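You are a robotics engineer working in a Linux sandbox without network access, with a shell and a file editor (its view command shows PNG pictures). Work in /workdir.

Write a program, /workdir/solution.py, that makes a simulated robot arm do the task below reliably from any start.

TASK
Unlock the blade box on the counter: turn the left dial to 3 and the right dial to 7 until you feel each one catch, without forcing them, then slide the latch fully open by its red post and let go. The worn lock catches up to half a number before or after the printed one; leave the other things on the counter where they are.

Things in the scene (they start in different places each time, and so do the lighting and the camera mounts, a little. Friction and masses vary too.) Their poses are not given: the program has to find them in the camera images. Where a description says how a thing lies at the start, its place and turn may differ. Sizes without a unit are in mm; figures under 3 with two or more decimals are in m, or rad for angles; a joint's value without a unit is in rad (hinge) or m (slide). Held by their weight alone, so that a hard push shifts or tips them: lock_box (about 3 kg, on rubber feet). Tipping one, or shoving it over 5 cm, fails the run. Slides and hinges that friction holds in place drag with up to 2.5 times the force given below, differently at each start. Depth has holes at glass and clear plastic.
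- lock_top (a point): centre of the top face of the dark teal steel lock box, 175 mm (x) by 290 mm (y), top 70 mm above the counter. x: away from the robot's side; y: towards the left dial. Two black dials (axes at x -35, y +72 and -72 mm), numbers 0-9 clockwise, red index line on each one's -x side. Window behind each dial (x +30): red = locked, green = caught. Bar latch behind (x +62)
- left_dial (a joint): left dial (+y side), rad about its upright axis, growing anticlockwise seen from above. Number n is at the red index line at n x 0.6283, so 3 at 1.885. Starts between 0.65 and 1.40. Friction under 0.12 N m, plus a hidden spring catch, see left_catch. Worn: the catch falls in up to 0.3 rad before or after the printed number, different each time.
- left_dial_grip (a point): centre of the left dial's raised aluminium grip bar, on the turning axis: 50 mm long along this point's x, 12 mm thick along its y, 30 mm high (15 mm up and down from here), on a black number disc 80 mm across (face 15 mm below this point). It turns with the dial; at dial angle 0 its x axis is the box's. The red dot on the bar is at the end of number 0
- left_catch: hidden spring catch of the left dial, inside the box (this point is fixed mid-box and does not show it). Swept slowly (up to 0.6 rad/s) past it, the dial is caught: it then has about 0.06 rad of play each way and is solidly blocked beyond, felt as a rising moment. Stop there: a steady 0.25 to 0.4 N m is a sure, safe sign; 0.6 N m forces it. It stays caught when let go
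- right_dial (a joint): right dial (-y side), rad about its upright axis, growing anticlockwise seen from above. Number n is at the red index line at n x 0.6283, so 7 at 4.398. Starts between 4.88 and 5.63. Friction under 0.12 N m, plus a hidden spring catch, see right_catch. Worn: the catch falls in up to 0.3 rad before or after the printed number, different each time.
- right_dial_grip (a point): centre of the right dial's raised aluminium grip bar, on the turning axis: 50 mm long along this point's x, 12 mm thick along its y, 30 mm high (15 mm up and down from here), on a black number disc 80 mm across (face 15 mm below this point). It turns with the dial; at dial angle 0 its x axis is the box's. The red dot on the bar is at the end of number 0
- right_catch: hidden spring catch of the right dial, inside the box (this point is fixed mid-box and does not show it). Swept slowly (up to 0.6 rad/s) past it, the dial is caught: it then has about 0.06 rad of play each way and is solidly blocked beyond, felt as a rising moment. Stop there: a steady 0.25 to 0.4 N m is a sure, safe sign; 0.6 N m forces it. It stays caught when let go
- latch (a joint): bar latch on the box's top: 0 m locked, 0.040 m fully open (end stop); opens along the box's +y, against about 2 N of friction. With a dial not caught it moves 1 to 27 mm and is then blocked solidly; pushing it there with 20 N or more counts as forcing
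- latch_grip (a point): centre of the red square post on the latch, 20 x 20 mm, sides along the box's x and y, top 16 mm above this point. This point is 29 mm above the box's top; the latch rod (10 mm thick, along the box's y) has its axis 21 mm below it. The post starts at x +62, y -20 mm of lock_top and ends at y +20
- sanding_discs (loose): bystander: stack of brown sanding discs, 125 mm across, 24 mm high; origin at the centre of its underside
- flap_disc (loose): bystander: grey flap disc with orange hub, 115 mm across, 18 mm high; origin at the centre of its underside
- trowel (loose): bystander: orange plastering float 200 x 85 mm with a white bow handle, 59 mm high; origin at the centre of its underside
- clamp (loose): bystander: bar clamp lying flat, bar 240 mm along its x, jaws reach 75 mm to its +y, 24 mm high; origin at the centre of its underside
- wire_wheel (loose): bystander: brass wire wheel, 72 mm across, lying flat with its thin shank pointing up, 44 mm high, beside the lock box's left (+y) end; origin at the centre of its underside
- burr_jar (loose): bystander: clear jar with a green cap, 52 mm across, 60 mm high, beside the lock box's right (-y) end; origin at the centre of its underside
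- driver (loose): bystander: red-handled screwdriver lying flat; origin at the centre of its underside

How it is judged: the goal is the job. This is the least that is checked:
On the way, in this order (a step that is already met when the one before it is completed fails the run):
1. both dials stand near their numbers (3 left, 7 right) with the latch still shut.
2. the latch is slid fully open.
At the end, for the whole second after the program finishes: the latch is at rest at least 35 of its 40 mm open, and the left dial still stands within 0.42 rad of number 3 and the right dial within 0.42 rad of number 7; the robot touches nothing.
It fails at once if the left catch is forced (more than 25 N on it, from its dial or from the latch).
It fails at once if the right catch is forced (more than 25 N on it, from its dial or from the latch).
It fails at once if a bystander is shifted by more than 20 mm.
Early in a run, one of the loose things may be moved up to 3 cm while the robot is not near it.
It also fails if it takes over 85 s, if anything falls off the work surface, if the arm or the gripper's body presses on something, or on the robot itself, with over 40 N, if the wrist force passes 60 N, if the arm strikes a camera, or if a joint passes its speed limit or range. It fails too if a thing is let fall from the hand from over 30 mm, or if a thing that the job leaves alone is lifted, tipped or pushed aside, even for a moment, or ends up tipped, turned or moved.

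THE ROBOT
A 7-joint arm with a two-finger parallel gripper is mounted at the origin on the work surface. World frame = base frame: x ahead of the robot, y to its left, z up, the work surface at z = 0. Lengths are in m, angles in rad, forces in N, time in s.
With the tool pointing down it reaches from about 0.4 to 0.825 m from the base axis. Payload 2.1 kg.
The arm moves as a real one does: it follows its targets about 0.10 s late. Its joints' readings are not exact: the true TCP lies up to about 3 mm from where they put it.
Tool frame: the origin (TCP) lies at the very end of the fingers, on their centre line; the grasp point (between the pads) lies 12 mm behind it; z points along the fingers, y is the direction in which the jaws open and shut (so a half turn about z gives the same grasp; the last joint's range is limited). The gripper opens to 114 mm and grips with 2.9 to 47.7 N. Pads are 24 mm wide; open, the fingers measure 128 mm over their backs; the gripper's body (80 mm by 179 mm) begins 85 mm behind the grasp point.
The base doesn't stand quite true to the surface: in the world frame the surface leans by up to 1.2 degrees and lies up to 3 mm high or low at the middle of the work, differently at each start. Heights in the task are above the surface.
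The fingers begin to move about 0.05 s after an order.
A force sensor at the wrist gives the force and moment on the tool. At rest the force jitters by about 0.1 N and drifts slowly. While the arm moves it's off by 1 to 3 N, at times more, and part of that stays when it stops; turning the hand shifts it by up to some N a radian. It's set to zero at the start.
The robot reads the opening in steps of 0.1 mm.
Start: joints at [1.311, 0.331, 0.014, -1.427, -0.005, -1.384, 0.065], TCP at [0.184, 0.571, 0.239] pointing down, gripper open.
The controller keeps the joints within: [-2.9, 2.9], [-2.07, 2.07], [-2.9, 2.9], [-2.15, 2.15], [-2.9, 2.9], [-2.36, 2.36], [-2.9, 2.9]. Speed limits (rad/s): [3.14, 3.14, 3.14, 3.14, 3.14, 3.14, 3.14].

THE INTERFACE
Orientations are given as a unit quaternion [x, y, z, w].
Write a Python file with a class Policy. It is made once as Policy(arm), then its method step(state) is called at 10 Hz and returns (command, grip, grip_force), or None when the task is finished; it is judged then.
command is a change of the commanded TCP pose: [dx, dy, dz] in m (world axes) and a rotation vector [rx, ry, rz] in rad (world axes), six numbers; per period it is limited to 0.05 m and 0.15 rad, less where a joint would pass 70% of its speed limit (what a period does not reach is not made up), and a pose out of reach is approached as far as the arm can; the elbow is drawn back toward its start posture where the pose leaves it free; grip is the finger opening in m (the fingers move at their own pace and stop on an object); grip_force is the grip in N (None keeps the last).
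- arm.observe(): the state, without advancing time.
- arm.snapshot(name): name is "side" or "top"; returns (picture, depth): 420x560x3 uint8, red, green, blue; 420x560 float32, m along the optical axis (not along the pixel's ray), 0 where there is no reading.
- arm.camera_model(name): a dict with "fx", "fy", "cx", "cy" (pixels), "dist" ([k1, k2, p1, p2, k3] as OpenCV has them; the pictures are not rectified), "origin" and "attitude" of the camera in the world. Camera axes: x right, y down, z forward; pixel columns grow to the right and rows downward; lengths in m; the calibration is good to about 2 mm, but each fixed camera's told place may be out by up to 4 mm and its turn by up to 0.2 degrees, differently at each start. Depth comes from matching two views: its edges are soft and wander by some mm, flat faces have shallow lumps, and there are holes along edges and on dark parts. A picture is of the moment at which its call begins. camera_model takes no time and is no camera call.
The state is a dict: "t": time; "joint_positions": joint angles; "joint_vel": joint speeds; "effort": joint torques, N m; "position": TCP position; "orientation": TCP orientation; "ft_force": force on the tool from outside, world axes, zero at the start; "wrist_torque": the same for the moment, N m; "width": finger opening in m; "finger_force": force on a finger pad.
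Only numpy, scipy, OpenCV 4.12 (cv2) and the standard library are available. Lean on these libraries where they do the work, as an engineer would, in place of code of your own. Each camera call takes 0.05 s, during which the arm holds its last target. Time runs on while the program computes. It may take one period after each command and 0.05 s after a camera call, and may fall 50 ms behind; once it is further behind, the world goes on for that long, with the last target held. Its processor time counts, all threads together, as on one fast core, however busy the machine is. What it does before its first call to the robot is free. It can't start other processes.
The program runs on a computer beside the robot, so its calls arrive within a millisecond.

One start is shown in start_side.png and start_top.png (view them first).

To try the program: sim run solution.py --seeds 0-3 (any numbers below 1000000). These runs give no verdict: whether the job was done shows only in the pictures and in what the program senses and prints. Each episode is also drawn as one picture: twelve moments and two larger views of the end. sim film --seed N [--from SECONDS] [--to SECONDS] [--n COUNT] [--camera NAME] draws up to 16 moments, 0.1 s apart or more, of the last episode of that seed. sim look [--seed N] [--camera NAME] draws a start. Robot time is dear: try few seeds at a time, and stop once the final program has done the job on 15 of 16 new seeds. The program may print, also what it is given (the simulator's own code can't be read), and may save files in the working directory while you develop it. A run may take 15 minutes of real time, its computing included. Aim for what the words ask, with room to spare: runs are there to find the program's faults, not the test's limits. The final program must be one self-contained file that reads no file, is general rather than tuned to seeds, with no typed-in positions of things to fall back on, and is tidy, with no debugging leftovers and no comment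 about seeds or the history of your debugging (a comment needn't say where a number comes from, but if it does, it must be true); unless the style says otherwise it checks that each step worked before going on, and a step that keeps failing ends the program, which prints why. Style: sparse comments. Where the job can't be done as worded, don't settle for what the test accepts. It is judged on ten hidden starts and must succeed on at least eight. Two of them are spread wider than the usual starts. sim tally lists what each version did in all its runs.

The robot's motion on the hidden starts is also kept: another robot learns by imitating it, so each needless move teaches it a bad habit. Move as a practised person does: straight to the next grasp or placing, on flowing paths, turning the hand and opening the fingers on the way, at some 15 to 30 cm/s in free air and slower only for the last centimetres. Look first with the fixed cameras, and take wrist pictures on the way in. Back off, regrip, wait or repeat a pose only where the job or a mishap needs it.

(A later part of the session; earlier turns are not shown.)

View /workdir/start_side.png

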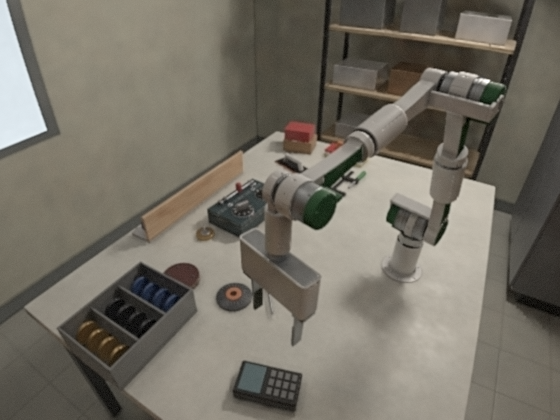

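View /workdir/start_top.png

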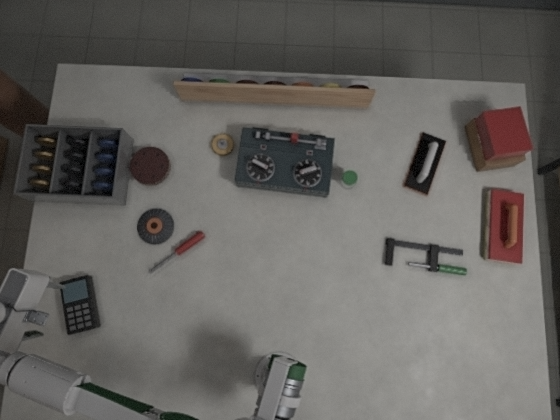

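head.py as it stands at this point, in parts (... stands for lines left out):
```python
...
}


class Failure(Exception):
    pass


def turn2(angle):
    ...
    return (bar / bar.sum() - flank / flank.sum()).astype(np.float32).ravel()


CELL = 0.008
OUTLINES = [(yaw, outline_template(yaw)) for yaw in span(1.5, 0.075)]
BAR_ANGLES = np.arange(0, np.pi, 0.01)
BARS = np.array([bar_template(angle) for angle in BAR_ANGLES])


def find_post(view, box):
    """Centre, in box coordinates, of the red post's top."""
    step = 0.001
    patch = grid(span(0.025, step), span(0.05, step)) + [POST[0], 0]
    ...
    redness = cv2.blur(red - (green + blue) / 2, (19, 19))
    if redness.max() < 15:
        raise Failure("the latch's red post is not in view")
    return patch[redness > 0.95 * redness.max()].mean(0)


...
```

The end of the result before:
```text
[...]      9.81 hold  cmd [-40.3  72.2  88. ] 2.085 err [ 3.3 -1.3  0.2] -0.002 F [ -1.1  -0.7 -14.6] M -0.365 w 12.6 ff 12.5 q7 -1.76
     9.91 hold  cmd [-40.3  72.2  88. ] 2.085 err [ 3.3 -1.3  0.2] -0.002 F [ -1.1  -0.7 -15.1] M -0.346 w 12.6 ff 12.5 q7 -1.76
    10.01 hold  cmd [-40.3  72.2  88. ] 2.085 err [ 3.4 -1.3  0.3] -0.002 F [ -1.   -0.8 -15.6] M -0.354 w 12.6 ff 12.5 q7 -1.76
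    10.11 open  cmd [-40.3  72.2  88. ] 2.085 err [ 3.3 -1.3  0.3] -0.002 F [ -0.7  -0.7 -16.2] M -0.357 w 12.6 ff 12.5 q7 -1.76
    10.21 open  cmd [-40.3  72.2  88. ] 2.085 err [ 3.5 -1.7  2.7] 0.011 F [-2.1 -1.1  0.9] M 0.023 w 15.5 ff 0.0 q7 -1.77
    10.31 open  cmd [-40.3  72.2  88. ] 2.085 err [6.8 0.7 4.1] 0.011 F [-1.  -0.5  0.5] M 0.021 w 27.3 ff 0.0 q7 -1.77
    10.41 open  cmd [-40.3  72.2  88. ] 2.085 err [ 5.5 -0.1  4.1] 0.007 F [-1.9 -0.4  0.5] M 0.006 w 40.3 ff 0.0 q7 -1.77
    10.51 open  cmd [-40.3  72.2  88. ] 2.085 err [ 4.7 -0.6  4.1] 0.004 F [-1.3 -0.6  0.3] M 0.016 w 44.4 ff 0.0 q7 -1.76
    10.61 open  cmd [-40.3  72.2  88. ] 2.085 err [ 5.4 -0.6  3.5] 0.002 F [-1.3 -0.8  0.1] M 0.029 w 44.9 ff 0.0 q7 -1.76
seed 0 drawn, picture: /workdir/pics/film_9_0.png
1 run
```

```bash
cd /workdir; python3 - <<'E'
s=open('head.py').read()
s=s.replace('''

class Failure''','''
DIAL_TIP, POST_TIP = DISC_TOP + 0.012, BOX_TOP + 0.021  # fingertip heights when gripping
BAR_WIDTH, POST_WIDTH = 0.012, 0.020
CLEARANCE = 0.032  # extra opening on the way in and out
DIAL_GRIP = 11.0  # light enough that the jaws give way before a catch is forced
POST_GRIP = 12.0
CATCH_RANGE = 0.38  # searched on each side of the printed number
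CATCH_MOMENT = 0.25
STOP_FORCE = 9.0
SPEED, TURN_RATE, WRIST_RANGE = 0.28, 1.25, 2.78
ATTEMPTS = 3


class Failure''')
s=s.replace('''    """Centre, in box coordinates, of the red post's top."""''','''    """Place of the red post on the latch's line, in box coordinates."""''')
s=s.replace("return patch[redness > 0.95 * redness.max()].mean(0)","return np.array([POST[0], patch[redness > 0.95 * redness.max(), 1].mean()])")
s=s.replace("CELL = 0.008\n","").replace("DT = 0.1\n","DT = 0.1\nCELL = 0.008  # of the height map in which the box is sought\n")
open('head.py','w').write(s)
E
cat > tail.py <<'E'


def flight(start, via, goal, turn):
    """Poses, one per period, along a cubic Bezier curve; the hand turns as it moves sideways."""
    u = np.linspace(0, 1, 300)[:, None]
    path = (1 - u) ** 3 * start + 3 * u * (1 - u) * ((1 - u) * via[0] + u * via[1]) + u ** 3 * goal
    moves = np.diff(path, axis=0)
    steps = np.linalg.norm(moves, axis=1)
    sideways = np.r_[0, np.cumsum(np.linalg.norm(moves[:, :2], axis=1))]
    turned = turn * sideways / max(sideways[-1], 1e-9)
    done = np.cumsum(steps) - steps / 2
    left = steps.sum() - done
    speed = np.minimum.reduce([np.sqrt(1.2 * done), np.sqrt(0.3 * left), np.full_like(done, SPEED)])
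    times = np.r_[0, np.cumsum(np.maximum(steps / speed, np.abs(np.diff(turned)) / TURN_RATE))]
    ticks = np.linspace(0, times[-1], int(np.ceil(times[-1] / DT)) + 1)[1:]
    poses = np.array([np.interp(ticks, times, column) for column in np.c_[path, turned].T]).T
    return [(pose[:3], pose[3]) for pose in poses]


class Policy:
    """Runs the job as a generator. `target` and `angle` are the commanded pose in the box frame."""

    def __init__(self, arm):
        self.arm = arm
        self.box = None
        self.script = self.run()

    def step(self, state):
        self.state = state
        return next(self.script, None)

    def run(self):
        self.home = np.array(self.state["position"])
        self.opening = self.state["width"]
        for attempt in range(1, ATTEMPTS + 1):
            try:
                yield from self.unlock()
                print("Both dials caught and the latch is open.")
                return
            except Failure as reason:
                print(f"Attempt {attempt} failed: {reason}.")
            if self.box is not None:
                yield from self.withdraw()
        print("Giving up: the box is not unlocked.")

    def unlock(self):
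        self.box = None
        self.box, angles, post = survey(View(self.arm, "top", 2))
        self.attitude = Rotation.from_quat(self.state["orientation"])
        self.target, self.angle = self.position(), self.heading()
        self.force_zero, self.moment_zero = np.zeros(3), 0.0
        self.shift = np.zeros(2)
        flips = self.plan_wrist(angles, post)
        for (name, dial), flip in zip(DIALS.items(), flips):
            yield from self.reach(dial["axis"], DIAL_TIP, angles[name] + flip, BAR_WIDTH)
            yield from self.grip(BAR_WIDTH, DIAL_GRIP, f"the {name} dial")
            yield from self.turn_to_catch(name, dial["goal"] + flip, dial["sense"])
            self.shift = self.target[:2] - dial["axis"]
            yield from self.let_go(BAR_WIDTH)
        yield from self.reach(post, POST_TIP, np.pi / 2 + flips[2], POST_WIDTH)
        yield from self.grip(POST_WIDTH, POST_GRIP, "the post")
        yield from self.slide_latch(post[1] - POST[1])
        yield from self.let_go(POST_WIDTH)
        yield from self.rise()

    # Sensing and commands

    def position(self):
        return (self.state["position"] - self.box.origin) @ self.box.R

    def heading(self):
        x = Rotation.from_quat(self.state["orientation"]).apply([1, 0, 0]) @ self.box.R
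        return np.arctan2(x[1], x[0])

    def lead(self):
        """How far the commanded angle is ahead of the hand."""
        return half_turns(self.angle - self.heading())

    def force(self):
        return self.state["ft_force"] @ self.box.R - self.force_zero

    def moment(self):
        return self.state["wrist_torque"] @ self.box.R[:, 2] - self.moment_zero

    def command(self, target, angle, grip_force=None):
        turn = (self.box.hand(angle) * self.attitude.inv()).as_rotvec()
        turn *= 0.145 / max(np.linalg.norm(turn), 0.145)
        move = self.box.R @ (target - self.target)
        self.attitude = Rotation.from_rotvec(turn) * self.attitude
        self.target, self.angle = np.array(target), angle
        return np.r_[move, turn], self.opening, grip_force

    def give(self):
        """Step that yields to the force on the hand, so that it neither pushes nor lifts the box."""
        force = self.force()
        return np.clip(0.00012 * (force - np.clip(force, -0.7, 0.7)), -0.0015, 0.0015)

    # Free motion

    def plan_wrist(self, angles, post):
        """Half turns added to the three grasps: least turning within the last joint's range."""
        def bearing(point):
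            return np.arctan2(point[1], point[0])

        grasps = [(dial["axis"], angles[name], dial["goal"], CATCH_RANGE) for name, dial in DIALS.items()]
        grasps.append((post, np.pi / 2, np.pi / 2, 0.0))
        datum = self.state["joint_positions"][6] - bearing(self.state["position"]) + self.angle
        plans = []
        for flips in itertools.product(np.pi * np.arange(-3, 2), repeat=3):
            cost, angle = 0.0, self.angle
            for (place, first, last, spread), flip, weight in zip(grasps, flips, (0.4, 1, 1)):
                sweep = np.array([first, last - spread, last + spread]) + flip
                joint = datum + bearing(self.box.point(place, 0)) - sweep
                cost += weight * abs(first + flip - angle) + 1000 * max(np.abs(joint).max() - WRIST_RANGE, 0)
                angle = last + flip
            plans.append((cost, flips))
        return min(plans)[1]

    def reach(self, place, height, angle, width):
        """One arc that ends straight down with the open fingers on both sides of the thing."""
        start, first, goal = self.target, self.angle, np.r_[place + self.shift, height]
        if start[2] < POST_TOP + 0.05:
            via = start + [0, 0, 0.075], goal + [0, 0, 0.075]
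        else:
            via = self.clear_of_base((start + goal) / 2, start[2]), np.r_[goal[:2], start[2]]
        self.opening = width + CLEARANCE
        forces, moments = [], []
        for target, turned in flight(start, via, goal, angle - first):
            yield self.command(target, first + turned)
            forces.append(self.force())
            moments.append(self.moment())
            if len(forces) > 4 and np.linalg.norm(forces[-1] - np.median(forces[:-1], 0)) > 10:
                raise Failure("the fingers met something on the way in")
        self.force_zero = self.force_zero + np.median(forces[-4:], 0)
        self.moment_zero += np.median(moments[-4:])

    def clear_of_base(self, point, height):
        """The point at this height, moved outward if the arm would have to fold too tightly."""
        world = self.box.point(point[:2], height)
        world[:2] *= max(1, 0.5 / np.linalg.norm(world[:2]))
        return (world - self.box.origin) @ self.box.R

    def rise(self):
        start = self.target
        goal = np.r_[start[:2], max(start[2], POST_TOP + 0.04) + 0.001]
        for target, _ in flight(start, (start, goal), goal, 0):
            yield self.command(target, self.angle)

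    def withdraw(self):
        """Let go and clear the top camera's view for another look."""
        self.opening = max(self.opening, POST_WIDTH + CLEARANCE)
        for _ in range(3):
            yield self.command(self.target, self.angle)
        yield from self.rise()
        start, first = self.target, self.angle
        goal = (self.home - self.box.origin) @ self.box.R
        via = np.r_[start[:2], goal[2]], self.clear_of_base((start + goal) / 2, goal[2])
        for target, turned in flight(start, via, goal, self.state["joint_positions"][6] + 1.0):
            yield self.command(target, first + turned)
        for _ in range(4):
            yield self.command(self.target, self.angle)

    # Contact

    def grip(self, width, force, what):
        """Close the fingers and let the hand centre itself on the thing."""
        self.opening = 0.0
        for _ in range(25):
            yield self.command(self.target + self.give(), self.angle, force)
            if self.state["width"] < width - 0.004:
                raise Failure(f"the fingers closed beside {what}")
            if self.state["width"] < width + 0.001 and self.state["finger_force"] > force / 2:
                return
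        raise Failure(f"the fingers did not seat on {what}")

    def let_go(self, width):
        self.opening = width + CLEARANCE
        for _ in range(10):
            yield self.command(self.target, self.angle)
            if self.state["width"] > width + 0.002:
                return
        raise Failure("the fingers did not open")

    def turn_to_catch(self, name, goal, sense):
        """Sweep across the printed number, and back if need be, until the dial is blocked."""
        for sense, slow in ((sense, 0.33), (-sense, 0.22), (sense, 0.15)):
            rate = 0.0
            while (ahead := sense * (goal - self.angle)) > -CATCH_RANGE - 2 * DT * slow:
                rate = min(rate + 0.25, np.clip(slow + 2.5 * (ahead - CATCH_RANGE), slow, 0.7))
                yield self.command(self.target + self.give(), self.angle + sense * rate * DT)
                if -sense * self.moment() > CATCH_MOMENT and (yield from self.blocked(sense)):
                    if abs(self.angle - goal) > CATCH_RANGE + 0.08:
                        raise Failure(f"the {name} dial is blocked away from its number")
                    return
        raise Failure(f"the {name} dial did not catch")

    def blocked(self, sense):
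        """Stop turning and tell whether the moment stays up."""
        angle = self.angle - self.lead() + sense * min(sense * self.lead(), 0.025)
        moments = []
        for _ in range(4):
            yield self.command(self.target + self.give(), angle)
            moments.append(-sense * self.moment())
        return np.mean(moments[-2:]) > CATCH_MOMENT

    def slide_latch(self, opened):
        """Slide to the end stop; a latch that is blocked short of it is shut again."""
        shut = self.position()[1] - opened
        shut_target = self.target[1] - opened
        speed = 0.0
        while -self.force()[1] < STOP_FORCE:
            left = shut_target + LATCH_TRAVEL - self.target[1]
            if left < -0.016:
                raise Failure("the latch's end stop was not felt")
            speed = min(speed + 0.015, np.clip(0.018 + 1.5 * left, 0.018, 0.04))
            yield self.command(self.target + self.give() * [1, 0, 1] + [0, speed * DT, 0], self.angle)
        travel = self.position()[1] - shut
        if travel < LATCH_TRAVEL - 0.005:
            while self.target[1] > shut_target:
                yield self.command(self.target + self.give() * [1, 0, 1] - [0, 0.003, 0], self.angle)
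            raise Failure(f"the latch was blocked after {1000 * travel:.0f} mm")
        yield self.command(self.target - [0, 0.003, 0], self.angle)
E
cat > dbg.py <<'E'

_P=Policy
import os,sys
class Policy(_P):
    def step(self,state):
        r=_P.step(self,state)
        if not hasattr(self,'log'): self.log=[]
        if r is not None and self.box is not None:
            g=self.script;n=[]
            while g is not None: n.append(g.gi_code.co_name); g=g.gi_yieldfrom
            self.log.append('%5.2f %-6s cmd %s %.3f meas %s lead %.3f F %s M %.3f w %.1f ff %.1f q7 %.2f'%(state['t'],n[-1][:6],np.round(self.target*1e3,1),self.angle,np.round(self.position()*1e3,1),self.lead(),np.round(self.force(),1),self.moment(),state['width']*1e3,state['finger_force'],state['joint_positions'][6]))
        if r is None:
            name='log/%d_%d'%(self.box.origin[0]*1e3,self.box.origin[1]*1e3)
            open(name+'.txt','w').write('\n'.join(self.log)+'\n'); print(name,'yaw %.2f'%self.box.yaw)
            ims=[]
            for c in('top','side'):
                v=View(self.arm,c,2)
                ims.append(np.clip(v.sample(v.colour,self.box.point(grid(-span(.11,.0007),-span(.165,.0007)),POST_TOP))*1.4,0,255).astype('u1')[...,::-1])
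                try: print(c,'post',find_post(v,self.box).round(4))
                except Failure as e: print(c,e)
            cv2.imwrite(name+'.png',np.hstack(ims))
        return r
E
mkdir -p log; cat head.py tail.py > solution.py; cat solution.py dbg.py > exp.py; sim run exp.py --seeds 1; cat log/*.txt
```

```text
seed 1: ran (19.45 s, 0.15 s of it while the program computed)
  peaks (forces smoothed over 0.04 s; joint_speed as a share of its limit): {'wrist_N': 11.16, 'joint_speed': 0.26}
  printed:
    Both dials caught and the latch is open.
    log/609_120 yaw 0.09
    top post [0.062  0.0144]
    side post [0.062  0.0339]
seed 1 drawn, picture: /workdir/pics/film_10_1.png
1 run
 0.00 reach  cmd [-389.9  486.1  231.9] 1.171 meas [-393.2  489.9  231.9] lead -0.003 F [0. 0. 0.] M 0.004 w 113.5 ff 0.0 q7 0.07
 0.35 reach  cmd [-383.   478.1  231.9] 1.165 meas [-392.9  489.6  232.2] lead -0.009 F [-0.1  0.6  0.1] M -0.008 w 110.6 ff 0.0 q7 0.06
 0.45 reach  cmd [-372.3  465.6  231.9] 1.157 meas [-388.2  485.9  233.5] lead -0.015 F [-0.3  0.5  0.3] M -0.016 w 98.9 ff 0.0 q7 0.05
 0.55 reach  cmd [-357.7  448.5  231.9] 1.145 meas [-379.6  476.6  234. ] lead -0.020 F [0.6 1.6 0.7] M -0.009 w 85.7 ff 0.0 q7 0.04
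 0.65 reach  cmd [-339.9  427.8  231.8] 1.131 meas [-367.5  463.2  234.2] lead -0.024 F [ 0.2  0.6 -1.1] M 0.007 w 72.1 ff 0.0 q7 0.02
 0.75 reach  cmd [-321.8  406.7  231.6] 1.117 meas [-351.8  445.6  234.3] lead -0.025 F [ 0.6  0.9 -2.1] M -0.000 w 58.7 ff 0.0 q7 -0.01
 0.85 reach  cmd [-303.7  385.5  231.2] 1.103 meas [-333.5  424.8  234.4] lead -0.025 F [-0.5 -0.4 -0.6] M -0.002 w 46.8 ff 0.0 q7 -0.05
 0.95 reach  cmd [-285.6  364.4  230.7] 1.088 meas [-315.2  403.6  234.3] lead -0.025 F [0.5 0.2 0. ] M 0.001 w 44.3 ff 0.0 q7 -0.08
 1.05 reach  cmd [-267.5  343.3  230. ] 1.074 meas [-297.1  382.3  233.9] lead -0.027 F [-1.  -0.1  1.2] M 0.014 w 44.0 ff 0.0 q7 -0.12
 1.15 reach  cmd [-249.5  322.2  229. ] 1.060 meas [-278.9  361.1  233.5] lead -0.028 F [-1.1 -0.6 -1.7] M -0.003 w 44.0 ff 0.0 q7 -0.16
 1.25 reach  cmd [-231.4  301.1  227.6] 1.045 meas [-260.9  340.   232.7] lead -0.028 F [0.3 0.2 0.3] M 0.003 w 44.0 ff 0.0 q7 -0.20
 1.35 reach  cmd [-213.3  280.1  225.9] 1.031 meas [-242.9  318.9  231.7] lead -0.028 F [0.  0.1 0.6] M 0.006 w 44.0 ff 0.0 q7 -0.24
 1.45 reach  cmd [-195.3  259.   223.6] 1.017 meas [-225.   297.8  230.6] lead -0.028 F [ 1.8  0.9 -0.6] M 0.006 w 44.0 ff 0.0 q7 -0.28
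 1.55 reach  cmd [-177.3  238.   220.8] 1.003 meas [-207.   276.6  230.4] lead -0.028 F [0.  0.8 0.4] M 0.004 w 44.0 ff 0.0 q7 -0.32
 1.65 reach  cmd [-159.4  217.2  217.2] 0.988 meas [-189.3  255.2  228.1] lead -0.028 F [-0.5  1.8 -0.4] M 0.016 w 44.0 ff 0.0 q7 -0.36
 1.75 reach  cmd [-142.4  197.3  212.9] 0.975 meas [-172.7  233.3  223.8] lead -0.027 F [-0.4  0.5 -0.9] M -0.007 w 44.0 ff 0.0 q7 -0.40
 1.85 reach  cmd [-126.4  178.7  207.9] 0.962 meas [-155.6  212.2  219.7] lead -0.025 F [0.9 0.5 2.6] M 0.001 w 44.0 ff 0.0 q7 -0.44
 1.95 reach  cmd [-111.6  161.3  202.1] 0.951 meas [-138.6  192.6  215.3] lead -0.023 F [ 1.7  0.6 -0.6] M 0.007 w 44.0 ff 0.0 q7 -0.47
 2.05 reach  cmd [-97.9 145.3 195.6] 0.940 meas [-122.8  174.1  210.3] lead -0.022 F [0.1 0.1 0.3] M -0.008 w 44.0 ff 0.0 q7 -0.51
 2.15 reach  cmd [-85.4 130.8 188.1] 0.930 meas [-108.2  156.9  204.5] lead -0.020 F [ 0.7  1.4 -0.4] M -0.001 w 44.0 ff 0.0 q7 -0.54
 2.25 reach  cmd [-74.2 117.7 179.8] 0.921 meas [-94.7 141.  197.9] lead -0.018 F [ 1.8  0.4 -0.5] M 0.005 w 44.0 ff 0.0 q7 -0.57
 2.35 reach  cmd [-64.4 106.3 170.6] 0.913 meas [-82.3 126.3 190.4] lead -0.015 F [0.4 0.4 0.7] M 0.004 w 44.0 ff 0.0 q7 -0.59
 2.45 reach  cmd [-56.1  96.6 160.7] 0.907 meas [-71.  112.1 182.3] lead -0.011 F [-0.1 -1.2  0.3] M 0.006 w 44.0 ff 0.0 q7 -0.61
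 2.55 reach  cmd [-49.4  88.8 150.3] 0.901 meas [-60.3 100.  173.1] lead -0.005 F [ 0.3  0.3 -0.5] M 0.004 w 44.0 ff 0.0 q7 -0.63
 2.65 reach  cmd [-44.2  82.7 139.7] 0.897 meas [-51.7  91.4 162.8] lead -0.003 F [0.6 0.  0.9] M -0.007 w 44.0 ff 0.0 q7 -0.64
 2.75 reach  cmd [-40.5  78.4 129.5] 0.894 meas [-44.3  85.6 152.6] lead -0.002 F [ 0.1 -0.5  1.1] M -0.002 w 44.0 ff 0.0 q7 -0.65
 2.85 reach  cmd [-38.   75.5 120. ] 0.892 meas [-37.7  81.1 143.1] lead -0.002 F [ 0.7 -0.4  0.4] M 0.000 w 44.0 ff 0.0 q7 -0.66
 2.95 reach  cmd [-36.5  73.8 111.6] 0.891 meas [-34.5  77.4 132.5] lead -0.000 F [-1.  -0.5  0.4] M -0.008 w 44.0 ff 0.0 q7 -0.66
 3.05 reach  cmd [-35.7  72.8 104.4] 0.891 meas [-32.8  74.9 122.5] lead 0.001 F [ 0.  -1.  -0.6] M -0.002 w 44.0 ff 0.0 q7 -0.67
 3.15 reach  cmd [-35.2  72.3  98.6] 0.890 meas [-31.7  73.1 113.8] lead 0.002 F [0.4 0.  0.4] M 0.000 w 44.0 ff 0.0 q7 -0.67
 3.25 reach  cmd [-35.1  72.1  94.3] 0.890 meas [-31.   72.  106.6] lead 0.002 F [ 0.7  0.3 -0.8] M 0.012 w 44.0 ff 0.0 q7 -0.67
 3.35 reach  cmd [-35.   72.   91.5] 0.890 meas [-30.7  71.5 100.9] lead 0.002 F [-0.6 -0.5 -0.3] M 0.011 w 44.0 ff 0.0 q7 -0.67
 3.45 reach  cmd [-35.  72.  90.] 0.890 meas [-30.7  71.5  96.7] lead 0.001 F [0.1 0.  0.5] M 0.001 w 44.0 ff 0.0 q7 -0.66
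 3.55 grip   cmd [-35.  72.  90.] 0.890 meas [-30.8  72.   93.9] lead 0.001 F [ 0.2  0.1 -0.1] M -0.001 w 44.0 ff 0.0 q7 -0.66
 3.65 grip   cmd [-35.  72.  90.] 0.890 meas [-30.9  72.6  92.5] lead -0.000 F [-0.  -0.2 -0.1] M -0.018 w 41.1 ff 0.0 q7 -0.66
 3.75 grip   cmd [-35.  72.  90.] 0.890 meas [-30.8  71.7  91.8] lead 0.001 F [ 0.4 -0.1  0.1] M -0.013 w 29.4 ff 0.0 q7 -0.66
 3.85 grip   cmd [-34.5  72.   89.8] 0.890 meas [-28.2  69.1  91.6] lead 0.002 F [ 4.6 -0.2 -2.4] M -0.012 w 16.1 ff 1.6 q7 -0.65
 3.95 turn_t cmd [-34.1  72.   89.9] 0.915 meas [-26.8  67.6  91.6] lead 0.029 F [4.7 0.4 2. ] M 0.019 w 12.0 ff 11.0 q7 -0.66
 4.05 turn_t cmd [-33.7  72.   90.3] 0.965 meas [-26.7  67.7  91.5] lead 0.078 F [3.4 0.1 3.4] M 0.002 w 12.0 ff 11.0 q7 -0.65
 4.15 turn_t cmd [-33.4  72.   90.3] 1.035 meas [-26.8  67.8  91.6] lead 0.121 F [ 3.7 -0.4  0.8] M -0.079 w 12.0 ff 11.0 q7 -0.68
 4.25 turn_t cmd [-33.1  72.   90.3] 1.105 meas [-27.   68.   91.6] lead 0.141 F [ 2.7 -1.   0.4] M -0.067 w 12.0 ff 11.0 q7 -0.72
 4.35 turn_t cmd [-33.   72.   90.4] 1.175 meas [-27.4  68.2  91.6] lead 0.146 F [ 2.1 -0.5  1.5] M -0.092 w 12.0 ff 11.0 q7 -0.78
 4.45 turn_t cmd [-32.9  72.   90.5] 1.245 meas [-27.7  68.5  91.5] lead 0.148 F [ 1.3 -0.8  1.7] M -0.133 w 12.0 ff 11.0 q7 -0.84
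 4.55 turn_t cmd [-32.7  72.   90.7] 1.315 meas [-28.2  68.6  91.5] lead 0.149 F [ 2.  -0.4  2.3] M -0.123 w 12.0 ff 11.0 q7 -0.91
 4.65 turn_t cmd [-32.7  71.9  90.9] 1.385 meas [-28.6  68.9  91.5] lead 0.149 F [ 1.2 -1.3  2. ] M -0.103 w 12.0 ff 11.0 q7 -0.97
 4.75 turn_t cmd [-32.7  71.9  91. ] 1.448 meas [-28.9  69.   91.5] lead 0.142 F [ 0.7 -0.6  2.2] M -0.111 w 12.0 ff 11.0 q7 -1.04
 4.85 turn_t cmd [-32.7  71.9  91.2] 1.495 meas [-29.4  69.2  91.5] lead 0.122 F [ 0.6 -0.7  1.9] M -0.135 w 12.0 ff 11.0 q7 -1.10
 4.95 turn_t cmd [-32.7  71.8  91.2] 1.531 meas [-29.7  69.2  91.5] lead 0.098 F [-0.3 -1.1  0.9] M -0.144 w 12.0 ff 11.0 q7 -1.15
 5.05 turn_t cmd [-32.7  71.8  91.2] 1.564 meas [-30.   69.2  91.5] lead 0.084 F [-0.5 -0.3  1.1] M -0.126 w 12.0 ff 11.0 q7 -1.20
 5.15 turn_t cmd [-32.7  71.8  91.3] 1.597 meas [-30.3  69.3  91.5] lead 0.079 F [ 0.3 -0.3  1.5] M -0.099 w 12.0 ff 11.0 q7 -1.23
 5.25 turn_t cmd [-32.7  71.8  91.3] 1.630 meas [-30.5  69.3  91.5] lead 0.078 F [0.1 0.3 0.2] M -0.095 w 12.0 ff 11.0 q7 -1.27
 5.35 turn_t cmd [-32.7  71.8  91.4] 1.663 meas [-30.7  69.3  91.5] lead 0.078 F [-0.1 -0.8  0.9] M -0.089 w 12.0 ff 11.0 q7 -1.30
 5.45 turn_t cmd [-32.7  71.8  91.4] 1.696 meas [-30.9  69.2  91.5] lead 0.078 F [ 0.1 -0.4  0.6] M -0.090 w 12.0 ff 11.0 q7 -1.33
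 5.55 turn_t cmd [-32.7  71.8  91.4] 1.729 meas [-31.1  69.3  91.5] lead 0.078 F [ 0.7 -0.2  1. ] M -0.140 w 12.0 ff 11.0 q7 -1.36
 5.65 turn_t cmd [-32.7  71.8  91.4] 1.762 meas [-31.3  69.2  91.5] lead 0.079 F [0.3 0.1 0.1] M -0.161 w 12.0 ff 11.0 q7 -1.39
 5.75 turn_t cmd [-32.7  71.8  91.4] 1.795 meas [-31.6  69.2  91.5] lead 0.079 F [0.4 0.7 0.6] M -0.171 w 12.0 ff 11.0 q7 -1.42
 5.85 turn_t cmd [-32.7  71.8  91.4] 1.828 meas [-31.8  69.2  91.5] lead 0.078 F [0.  0.  0.5] M -0.130 w 12.0 ff 11.0 q7 -1.45
 5.95 turn_t cmd [-32.7  71.8  91.4] 1.861 meas [-32.   69.1  91.5] lead 0.077 F [-0.5  0.4  0.4] M -0.090 w 12.0 ff 11.0 q7 -1.49
 6.05 turn_t cmd [-32.7  71.8  91.5] 1.894 meas [-32.2  69.1  91.5] lead 0.077 F [ 0.2 -0.4  1.4] M -0.097 w 12.0 ff 11.0 q7 -1.52
 6.15 turn_t cmd [-32.7  71.8  91.5] 1.927 meas [-32.4  69.1  91.5] lead 0.077 F [-0.4  0.3  0.8] M -0.083 w 12.0 ff 11.0 q7 -1.55
 6.25 turn_t cmd [-32.7  71.8  91.6] 1.960 meas [-32.6  69.   91.5] lead 0.077 F [-0.7  0.6  1.5] M -0.076 w 12.0 ff 11.0 q7 -1.58
 6.35 turn_t cmd [-32.8  71.8  91.6] 1.993 meas [-32.8  68.9  91.5] lead 0.077 F [-1.4 -0.1  0.7] M -0.059 w 12.0 ff 11.0 q7 -1.61
 6.45 turn_t cmd [-32.8  71.8  91.6] 2.026 meas [-33.   68.8  91.5] lead 0.076 F [-0.7  0.   0.9] M -0.031 w 12.0 ff 11.0 q7 -1.65
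 6.55 turn_t cmd [-32.8  71.8  91.7] 2.059 meas [-33.3  68.8  91.5] lead 0.065 F [-1.1  0.4  1.5] M 0.037 w 12.0 ff 11.0 q7 -1.69
 6.65 turn_t cmd [-32.9  71.8  91.8] 2.092 meas [-33.4  68.7  91.5] lead 0.077 F [-1.2 -0.2  1.3] M -0.109 w 12.0 ff 11.0 q7 -1.71
 6.75 turn_t cmd [-33.   71.8  91.8] 2.125 meas [-33.6  68.6  91.5] lead 0.078 F [-1.3 -0.1  1.3] M -0.105 w 12.0 ff 11.0 q7 -1.74
 6.85 turn_t cmd [-33.1  71.8  91.8] 2.158 meas [-33.8  68.5  91.5] lead 0.078 F [-1.6  0.5  0.6] M -0.102 w 12.0 ff 11.0 q7 -1.77
 6.95 turn_t cmd [-33.2  71.8  91.9] 2.191 meas [-33.9  68.4  91.5] lead 0.078 F [-2.2  0.3  1.4] M -0.111 w 12.0 ff 11.0 q7 -1.81
 7.05 turn_t cmd [-33.3  71.8  91.9] 2.224 meas [-34.1  68.3  91.5] lead 0.079 F [-1.1 -0.3  0.6] M -0.138 w 12.0 ff 11.0 q7 -1.84
 7.15 blocke cmd [-33.4  71.8  92. ] 2.198 meas [-34.2  68.2  91.5] lead 0.025 F [-1.5  0.9  0.9] M -0.323 w 12.2 ff 11.1 q7 -1.87
 7.25 blocke cmd [-33.6  71.8  92. ] 2.198 meas [-34.3  68.2  91.5] lead 0.006 F [-2.4 -0.   0.8] M -0.354 w 12.4 ff 11.3 q7 -1.88
 7.35 blocke cmd [-34.   71.8  92. ] 2.198 meas [-34.3  68.3  91.5] lead 0.008 F [-4.4 -0.6  0.3] M -0.349 w 12.4 ff 11.2 q7 -1.88
 7.45 blocke cmd [-34.5  71.8  91.9] 2.198 meas [-34.2  68.3  91.5] lead 0.009 F [-4.9 -0.6 -1.1] M -0.317 w 12.3 ff 11.2 q7 -1.88
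 7.55 let_go cmd [-34.5  71.8  91.9] 2.198 meas [-34.2  68.4  91.6] lead 0.010 F [-4.5 -0.5 -1.5] M -0.312 w 12.3 ff 11.2 q7 -1.88
 7.65 reach  cmd [-34.5  71.7  95.9] 2.198 meas [-33.2  69.2  91.7] lead 0.003 F [-2.9 -1.  -2.6] M -0.072 w 15.2 ff 1.8 q7 -1.89
 7.75 reach  cmd [-34.5  70.1 105.6] 2.197 meas [-29.   72.   93.7] lead -0.002 F [ 0.5 -0.1  1.1] M -0.039 w 27.0 ff 0.0 q7 -1.89
 7.85 reach  cmd [-34.5  63.4 120. ] 2.190 meas [-29.8  73.2  99. ] lead -0.011 F [ 0.1  2.  -0.2] M -0.035 w 39.8 ff 0.0 q7 -1.89
 7.95 reach  cmd [-34.5  48.3 134.5] 2.174 meas [-30.8  70.  109.4] lead -0.023 F [1.8 1.3 0.8] M -0.034 w 43.5 ff 0.0 q7 -1.90
 8.05 reach  cmd [-34.5  29.6 143.1] 2.155 meas [-30.   63.3 123.6] lead -0.036 F [-0.3  3.  -0.8] M -0.018 w 43.9 ff 0.0 q7 -1.90
 8.15 reach  cmd [-34.5  10.8 146.8] 2.135 meas [-28.7  47.5 137.4] lead -0.039 F [1.3 0.2 0.9] M -0.027 w 44.0 ff 0.0 q7 -1.92
 8.25 reach  cmd [-34.5  -6.9 146.9] 2.117 meas [-29.   27.4 145.7] lead -0.035 F [-0.5  1.4  0.7] M -0.019 w 44.0 ff 0.0 q7 -1.93
 8.35 reach  cmd [-34.5 -22.9 144.3] 2.101 meas [-29.7   7.7 149.2] lead -0.030 F [-0.2  1.2  0.5] M -0.022 w 44.0 ff 0.0 q7 -1.95
 8.45 reach  cmd [-34.5 -36.8 139.7] 2.086 meas [-29.8 -10.6 150.2] lead -0.025 F [1.7 0.9 0.3] M -0.035 w 44.0 ff 0.0 q7 -1.96
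 8.55 reach  cmd [-34.5 -48.4 133.4] 2.075 meas [-27.1 -27.3 148.4] lead -0.018 F [0.5 1.3 0.5] M -0.030 w 44.0 ff 0.0 q7 -1.97
 8.65 reach  cmd [-34.5 -57.4 126. ] 2.065 meas [-28.9 -40.6 144.5] lead -0.014 F [0.4 0.9 0.7] M -0.031 w 44.0 ff 0.0 q7 -1.98
 8.75 reach  cmd [-34.5 -63.9 118.1] 2.059 meas [-30.1 -51.2 137.2] lead -0.010 F [1.3 0.6 0.6] M -0.026 w 44.0 ff 0.0 q7 -1.99
 8.85 reach  cmd [-34.5 -68.  110.5] 2.054 meas [-30.2 -59.4 129. ] lead -0.007 F [ 1.  -0.   0.8] M -0.048 w 44.0 ff 0.0 q7 -2.00
 8.95 reach  cmd [-34.5 -70.4 103.7] 2.052 meas [-30.3 -65.3 120.5] lead -0.003 F [ 0.3  0.8 -0.1] M -0.020 w 44.0 ff 0.0 q7 -2.01
 9.05 reach  cmd [-34.5 -71.6  98.1] 2.051 meas [-30.3 -69.1 112.6] lead -0.001 F [1.6 0.6 0.2] M -0.026 w 44.0 ff 0.0 q7 -2.01
 9.15 reach  cmd [-34.5 -72.   94. ] 2.050 meas [-30.3 -71.3 105.7] lead 0.001 F [0.9 0.6 1.1] M -0.024 w 44.0 ff 0.0 q7 -2.01
 9.25 reach  cmd [-34.5 -72.1  91.3] 2.050 meas [-30.2 -72.3 100.3] lead 0.002 F [1.1 0.9 0.7] M -0.020 w 44.0 ff 0.0 q7 -2.01
 9.35 reach  cmd [-34.5 -72.2  90. ] 2.050 meas [-30.1 -72.9  96.3] lead 0.002 F [0.5 0.5 0.6] M -0.036 w 44.0 ff 0.0 q7 -2.01
 9.45 grip   cmd [-34.5 -72.2  90. ] 2.050 meas [-30.2 -73.2  93.7] lead 0.003 F [-0.1  0.1 -0.3] M 0.005 w 44.0 ff 0.0 q7 -2.01
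 9.55 grip   cmd [-34.5 -72.2  90. ] 2.050 meas [-30.1 -73.4  92.5] lead 0.003 F [ 0.2  0.3 -0. ] M -0.005 w 41.1 ff 0.0 q7 -2.01
 9.65 grip   cmd [-34.5 -72.2  90. ] 2.050 meas [-30.  -73.5  92.4] lead 0.003 F [0.1 0.  0.1] M -0.021 w 29.4 ff 0.0 q7 -2.01
 9.75 grip   cmd [-35.1 -72.2  90.4] 2.050 meas [-32.5 -74.9  92.2] lead -0.002 F [-5.4 -1.1  3.9] M -0.004 w 16.2 ff 2.3 q7 -2.02
 9.85 turn_t cmd [-35.9 -72.2  91.2] 2.025 meas [-34.3 -75.8  92.1] lead -0.023 F [-7.7 -0.9  7.6] M 0.021 w 12.0 ff 11.0 q7 -2.02
 9.95 turn_t cmd [-36.7 -72.2  92.1] 1.975 meas [-34.2 -75.8  92.1] lead -0.068 F [-7.   0.5  8. ] M 0.042 w 12.0 ff 11.0 q7 -2.01
10.05 turn_t cmd [-37.1 -72.2  92.7] 1.905 meas [-34.1 -75.7  92.1] lead -0.112 F [-3.8  0.2  6. ] M 0.075 w 12.0 ff 11.0 q7 -1.99
10.15 turn_t cmd [-37.1 -72.2  92.8] 1.835 meas [-33.9 -75.6  92.2] lead -0.132 F [-1.3 -0.7  1.2] M 0.100 w 12.0 ff 11.0 q7 -1.94
10.25 turn_t cmd [-37.1 -72.3  92.3] 1.765 meas [-33.6 -75.4  92.3] lead -0.138 F [ 0.7 -1.  -4.9] M 0.120 w 12.0 ff 11.0 q7 -1.88
10.35 turn_t cmd [-37.1 -72.3  92. ] 1.700 meas [-33.1 -75.3  92.3] lead -0.134 F [ 1.1 -1.4 -2.7] M 0.128 w 12.0 ff 11.0 q7 -1.82
10.45 turn_t cmd [-37.1 -72.3  92. ] 1.651 meas [-32.7 -75.2  92.2] lead -0.114 F [ 0.9 -0.5  0.6] M 0.097 w 12.0 ff 11.0 q7 -1.75
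10.55 turn_t cmd [-37.  -72.4  92. ] 1.614 meas [-32.4 -75.1  92.2] lead -0.089 F [ 1.2 -1.4 -1.3] M 0.124 w 12.0 ff 11.0 q7 -1.69
10.65 turn_t cmd [-36.9 -72.5  91.9] 1.581 meas [-32.1 -75.1  92.2] lead -0.074 F [ 1.7 -1.  -1.3] M 0.108 w 12.0 ff 11.0 q7 -1.65
10.75 turn_t cmd [-36.8 -72.5  91.8] 1.548 meas [-31.8 -75.1  92.2] lead -0.069 F [ 1.8 -0.8 -1.3] M 0.134 w 12.0 ff 11.0 q7 -1.61
10.85 turn_t cmd [-36.7 -72.5  91.8] 1.515 meas [-31.6 -75.1  92.3] lead -0.068 F [ 1.4 -0.2 -0.4] M 0.149 w 12.0 ff 11.0 q7 -1.58
10.95 turn_t cmd [-36.5 -72.5  91.8] 1.482 meas [-31.4 -75.1  92.2] lead -0.068 F [ 1.9 -0.6 -0.4] M 0.147 w 12.0 ff 11.0 q7 -1.55
11.05 turn_t cmd [-36.4 -72.5  91.8] 1.449 meas [-31.2 -75.1  92.2] lead -0.067 F [ 1.5 -0.8 -0.5] M 0.119 w 12.0 ff 11.0 q7 -1.51
11.15 turn_t cmd [-36.3 -72.6  91.7] 1.416 meas [-31.  -75.1  92.3] lead -0.066 F [ 2.1 -1.2 -1.4] M 0.093 w 12.0 ff 11.0 q7 -1.48
11.25 turn_t cmd [-36.1 -72.6  91.7] 1.383 meas [-30.8 -75.1  92.2] lead -0.066 F [ 2.1 -1.  -0.8] M 0.095 w 12.0 ff 11.0 q7 -1.45
11.35 turn_t cmd [-35.9 -72.6  91.7] 1.350 meas [-30.6 -75.2  92.2] lead -0.066 F [ 2.2 -0.4 -0.9] M 0.080 w 12.0 ff 11.0 q7 -1.42
11.45 turn_t cmd [-35.8 -72.7  91.7] 1.317 meas [-30.4 -75.2  92.2] lead -0.066 F [ 1.7 -1.5 -0.9] M 0.066 w 12.0 ff 11.0 q7 -1.39
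11.55 turn_t cmd [-35.7 -72.8  91.7] 1.284 meas [-30.2 -75.3  92.3] lead -0.065 F [ 1.5 -1.2 -0.2] M 0.055 w 12.0 ff 11.0 q7 -1.35
11.65 turn_t cmd [-35.6 -72.9  91.7] 1.251 meas [-29.9 -75.3  92.3] lead -0.057 F [ 1.5 -1.8 -0.7] M 0.004 w 12.0 ff 11.0 q7 -1.31
11.75 turn_t cmd [-35.5 -72.9  91.7] 1.218 meas [-29.7 -75.4  92.3] lead -0.058 F [ 1.8 -1.  -0.9] M 0.027 w 12.0 ff 11.0 q7 -1.28
11.85 turn_t cmd [-35.5 -73.   91.7] 1.185 meas [-29.6 -75.4  92.2] lead -0.066 F [ 1.  -1.4 -0. ] M 0.087 w 12.0 ff 11.0 q7 -1.26
11.95 turn_t cmd [-35.3 -73.1  91.7] 1.152 meas [-29.4 -75.5  92.2] lead -0.066 F [ 1.9 -1.5 -0.4] M 0.093 w 12.0 ff 11.0 q7 -1.23
12.05 turn_t cmd [-35.2 -73.2  91.6] 1.119 meas [-29.2 -75.6  92.2] lead -0.067 F [ 2.  -1.5 -0.8] M 0.104 w 12.0 ff 11.0 q7 -1.19
12.15 turn_t cmd [-35.  -73.2  91.6] 1.086 meas [-29.  -75.7  92.3] lead -0.066 F [ 1.6 -1.2 -1.1] M 0.097 w 12.0 ff 11.0 q7 -1.16
12.25 turn_t cmd [-35.  -73.3  91.6] 1.053 meas [-28.8 -75.7  92.3] lead -0.070 F [ 1.1 -0.9 -0.5] M 0.235 w 12.0 ff 11.0 q7 -1.13
12.35 blocke cmd [-34.9 -73.4  91.6] 1.069 meas [-28.7 -75.7  92.3] lead -0.025 F [ 1.4 -1.8 -0.9] M 0.331 w 12.3 ff 11.3 q7 -1.10
12.45 blocke cmd [-34.7 -73.5  91.3] 1.069 meas [-28.7 -75.6  92.3] lead -0.002 F [ 2.4 -1.9 -2.6] M 0.364 w 12.7 ff 11.5 q7 -1.08
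12.55 blocke cmd [-34.4 -73.7  91. ] 1.069 meas [-28.8 -75.6  92.3] lead -0.001 F [ 3.7 -1.8 -3.8] M 0.367 w 12.7 ff 11.5 q7 -1.08
12.65 blocke cmd [-34.  -73.8  90.6] 1.069 meas [-28.8 -75.6  92.3] lead -0.001 F [ 3.5 -1.4 -3.4] M 0.382 w 12.7 ff 11.5 q7 -1.07
12.75 let_go cmd [-34.  -73.8  90.6] 1.069 meas [-28.8 -75.6  92.3] lead 0.000 F [ 3.2 -1.8 -2.9] M 0.360 w 12.7 ff 11.5 q7 -1.07
12.85 reach  cmd [-33.9 -73.7  94.5] 1.069 meas [-29.7 -74.8  92.3] lead 0.009 F [ 1.8 -0.2 -0.5] M 0.048 w 15.8 ff 0.9 q7 -1.06
12.95 reach  cmd [-32.9 -73.2 104. ] 1.074 meas [-33.7 -73.9  92.1] lead 0.011 F [-1.  -0.9  0.3] M 0.006 w 27.4 ff 0.0 q7 -1.06
13.05 reach  cmd [-28.5 -70.8 118.5] 1.097 meas [-32.6 -73.   95.9] lead 0.030 F [-1.1 -0.3 -0.5] M 0.014 w 40.6 ff 0.0 q7 -1.06
13.15 reach  cmd [-18.  -65.2 133.8] 1.152 meas [-30.2 -73.2 106.6] lead 0.076 F [-1.4  0.   0.2] M 0.017 w 50.3 ff 0.0 q7 -1.07
13.25 reach  cmd [ -4.  -57.7 143.2] 1.224 meas [-23.7 -71.8 121.5] lead 0.126 F [0.5 0.2 0.3] M 0.012 w 51.8 ff 0.0 q7 -1.08
13.35 reach  cmd [ 10.6 -49.8 146.9] 1.300 meas [-12.8 -67.8 137.5] lead 0.154 F [-0.2 -1.5 -0.3] M 0.003 w 52.0 ff 0.0 q7 -1.12
13.45 reach  cmd [ 24.4 -42.5 146.1] 1.371 meas [  1.3 -60.1 148.1] lead 0.156 F [-1.6 -2.3  0.8] M 0.011 w 52.0 ff 0.0 q7 -1.17
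13.55 reach  cmd [ 36.3 -36.1 141.8] 1.432 meas [ 15.5 -51.8 151.9] lead 0.141 F [-0.7 -0.3  1. ] M 0.031 w 52.0 ff 0.0 q7 -1.22
13.65 reach  cmd [ 45.8 -31.  135.1] 1.482 meas [ 29.2 -43.6 151. ] lead 0.116 F [ 0.6 -0.9 -0.7] M 0.009 w 52.0 ff 0.0 q7 -1.28
13.75 reach  cmd [ 52.8 -27.3 127.1] 1.518 meas [ 42.6 -36.2 146.7] lead 0.089 F [ 1.1 -1.2  0.4] M 0.019 w 52.0 ff 0.0 q7 -1.33
13.85 reach  cmd [ 57.5 -24.8 118.8] 1.542 meas [ 51.4 -31.6 140. ] lead 0.065 F [ 0.4 -0.2 -1.4] M 0.012 w 52.0 ff 0.0 q7 -1.36
13.95 reach  cmd [ 60.3 -23.2 111.1] 1.557 meas [ 58.1 -27.9 131.9] lead 0.044 F [-0.8  0.1 -0.2] M 0.009 w 52.0 ff 0.0 q7 -1.39
14.05 reach  cmd [ 61.9 -22.4 104.3] 1.565 meas [ 62.3 -25.6 122.6] lead 0.027 F [-0.1 -1.3  0.7] M 0.009 w 52.0 ff 0.0 q7 -1.41
14.15 reach  cmd [ 62.6 -22.   98.9] 1.569 meas [ 65.  -24.3 114.3] lead 0.016 F [ 0.5 -0.6  0.1] M -0.001 w 52.0 ff 0.0 q7 -1.42
14.25 reach  cmd [ 62.9 -21.9  94.9] 1.570 meas [ 67.8 -23.5 108.3] lead 0.009 F [-0.5 -1.1  0.9] M 0.001 w 52.0 ff 0.0 q7 -1.43
14.35 reach  cmd [ 63.  -21.8  92.3] 1.571 meas [ 69.1 -23.2 103.2] lead 0.006 F [-0.4 -0.6  0.2] M -0.003 w 52.0 ff 0.0 q7 -1.43
14.45 reach  cmd [ 63.  -21.8  91. ] 1.571 meas [ 68.7 -23.3  98.5] lead 0.004 F [-0.8  0.2 -0.6] M 0.002 w 52.0 ff 0.0 q7 -1.43
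14.55 grip   cmd [ 63.  -21.8  91. ] 1.571 meas [ 68.3 -23.3  95.4] lead 0.004 F [ 0.1  0.2 -0.3] M 0.016 w 52.0 ff 0.0 q7 -1.43
14.65 grip   cmd [ 63.  -21.8  91. ] 1.571 meas [ 68.  -23.3  93.9] lead 0.003 F [ 0.3 -0.1  0. ] M 0.001 w 49.0 ff 0.0 q7 -1.43
14.75 grip   cmd [ 63.  -21.8  91. ] 1.571 meas [ 67.9 -23.3  93.6] lead 0.003 F [ 0.4 -0.1 -0. ] M 0.011 w 37.4 ff 0.0 q7 -1.43
14.85 grip   cmd [ 63.  -21.8  91. ] 1.571 meas [ 67.8 -23.4  93.5] lead 0.003 F [0.3 0.1 0.2] M 0.007 w 24.0 ff 0.0 q7 -1.43
14.95 slide_ cmd [ 63.  -20.3  91. ] 1.571 meas [ 65.8 -23.4  93.5] lead 0.003 F [-0.4  0.1  0.1] M 0.018 w 20.0 ff 12.0 q7 -1.43
15.05 slide_ cmd [ 62.9 -17.3  91. ] 1.571 meas [ 65.8 -23.5  93.4] lead 0.003 F [-1.4 -0.2  0.7] M 0.014 w 20.0 ff 12.0 q7 -1.43
15.15 slide_ cmd [ 62.7 -13.3  91.1] 1.571 meas [ 65.9 -23.5  93.4] lead 0.004 F [-2.2 -0.8  1.2] M 0.072 w 20.0 ff 12.0 q7 -1.43
15.25 slide_ cmd [62.5 -9.3 91.1] 1.571 meas [ 65.9 -23.5  93.4] lead 0.004 F [-2.7 -1.9  1. ] M 0.130 w 20.0 ff 12.0 q7 -1.43
15.35 slide_ cmd [62.3 -5.3 91.1] 1.571 meas [ 65.9 -23.5  93.4] lead 0.007 F [-2.5 -3.2  0. ] M 0.188 w 20.0 ff 12.0 q7 -1.42
15.45 slide_ cmd [62.  -1.3 91.2] 1.571 meas [ 65.9 -19.9  93.3] lead 0.009 F [-3.1 -4.3  1.7] M 0.187 w 20.0 ff 12.0 q7 -1.42
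15.55 slide_ cmd [61.7  2.7 91.5] 1.571 meas [ 66.  -13.8  93.4] lead 0.008 F [-2.9 -3.9  2.9] M 0.170 w 20.0 ff 12.0 q7 -1.41
15.65 slide_ cmd [61.6  6.7 91.9] 1.571 meas [66.  -7.1 93.3] lead 0.007 F [-2.1 -3.9  3.9] M 0.096 w 20.0 ff 12.0 q7 -1.40
15.75 slide_ cmd [61.5 10.2 92.1] 1.571 meas [66.  -1.  93.3] lead 0.006 F [-0.9 -3.2  2.3] M 0.059 w 20.0 ff 12.0 q7 -1.40
15.85 slide_ cmd [61.5 13.2 92.1] 1.571 meas [66.   4.4 93.3] lead 0.005 F [-0.5 -4.   0.7] M 0.039 w 20.0 ff 12.0 q7 -1.39
15.95 slide_ cmd [61.5 15.8 92.1] 1.571 meas [66.1  8.8 93.4] lead 0.004 F [ 0.6 -4.2 -0.3] M 0.032 w 20.0 ff 12.0 q7 -1.39
16.05 slide_ cmd [61.5 17.9 91.9] 1.571 meas [66.  12.1 93.3] lead 0.004 F [ 0.6 -4.  -1.6] M 0.019 w 20.0 ff 12.0 q7 -1.38
16.15 slide_ cmd [61.6 19.8 91.8] 1.571 meas [66.1 14.7 93.4] lead 0.004 F [ 1.2 -3.9 -2.3] M -0.002 w 20.0 ff 12.0 q7 -1.38
16.25 slide_ cmd [61.6 21.6 91.5] 1.571 meas [66.  16.7 93.3] lead 0.003 F [ 1.1 -4.2 -2.9] M 0.008 w 20.0 ff 12.0 q7 -1.38
16.35 slide_ cmd [61.7 23.4 91.3] 1.571 meas [66.1 16.7 93.3] lead 0.004 F [ 1.2 -6.5 -2.6] M 0.057 w 20.0 ff 12.0 q7 -1.37
16.45 slide_ cmd [61.7 25.2 91.1] 1.571 meas [66.1 16.8 93.3] lead 0.004 F [ 0.9 -7.7 -1.9] M 0.065 w 20.0 ff 12.0 q7 -1.37
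16.55 slide_ cmd [61.7 27.  91. ] 1.571 meas [66.1 16.7 93.3] lead 0.005 F [ 0.3 -8.5 -1.5] M 0.115 w 20.0 ff 12.0 q7 -1.37
16.65 slide_ cmd [61.7 24.  91. ] 1.571 meas [66.1 16.8 93.3] lead 0.005 F [ 0.2 -9.5 -1.1] M 0.134 w 20.0 ff 12.0 q7 -1.37
16.75 let_go cmd [61.7 24.  91. ] 1.571 meas [66.1 16.8 93.3] lead 0.006 F [-0.1 -9.2 -0.8] M 0.168 w 20.0 ff 12.0 q7 -1.37
16.85 rise   cmd [61.7 24.  93.8] 1.571 meas [66.  25.8 93. ] lead 0.021 F [ 0.7  1.5 -1.6] M -0.133 w 22.9 ff 0.0 q7 -1.36
16.95 rise   cmd [ 61.7  24.  101.8] 1.571 meas [66.3 38.6 93.1] lead -0.003 F [-0.6  2.9  0.7] M 0.013 w 34.5 ff 0.0 q7 -1.36
17.05 rise   cmd [ 61.7  24.  113.1] 1.571 meas [65.3 33.6 94.9] lead -0.001 F [ 0.4  0.1 -0.7] M 0.010 w 47.5 ff 0.0 q7 -1.36
17.15 rise   cmd [ 61.7  24.  123.1] 1.571 meas [ 63.8  29.4 102.1] lead -0.002 F [ 0.5  0.7 -1. ] M 0.015 w 51.5 ff 0.0 q7 -1.37
17.25 rise   cmd [ 61.7  24.  131.8] 1.571 meas [ 65.6  27.  114. ] lead -0.000 F [-0.  -0.3 -0.8] M 0.008 w 52.0 ff 0.0 q7 -1.37
17.35 rise   cmd [ 61.7  24.  139.2] 1.571 meas [ 66.4  25.4 125.2] lead 0.001 F [ 0.4 -0.6 -1.2] M -0.013 w 52.0 ff 0.0 q7 -1.37
17.45 rise   cmd [ 61.7  24.  145.2] 1.571 meas [ 66.4  24.2 134.2] lead 0.002 F [0.2 0.1 0.4] M 0.006 w 52.0 ff 0.0 q7 -1.37
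17.55 rise   cmd [ 61.7  24.  149.9] 1.571 meas [ 66.4  23.5 141.7] lead 0.003 F [ 0.5  0.5 -0.9] M -0.019 w 52.0 ff 0.0 q7 -1.37
17.65 rise   cmd [ 61.7  24.  153.3] 1.571 meas [ 66.2  23.2 147.6] lead 0.003 F [-0.3 -0.5 -0.4] M 0.019 w 52.0 ff 0.0 q7 -1.37
17.75 rise   cmd [ 61.7  24.  155.3] 1.571 meas [ 66.1  23.3 152.2] lead 0.002 F [0.1 0.4 0.1] M 0.007 w 52.0 ff 0.0 q7 -1.37
17.85 rise   cmd [ 61.7  24.  156. ] 1.571 meas [ 66.   23.8 155.5] lead 0.002 F [0.7 0.3 0. ] M -0.006 w 52.0 ff 0.0 q7 -1.37
```

View /workdir/pics/film_10_1.png

View /workdir/log/609_120.png

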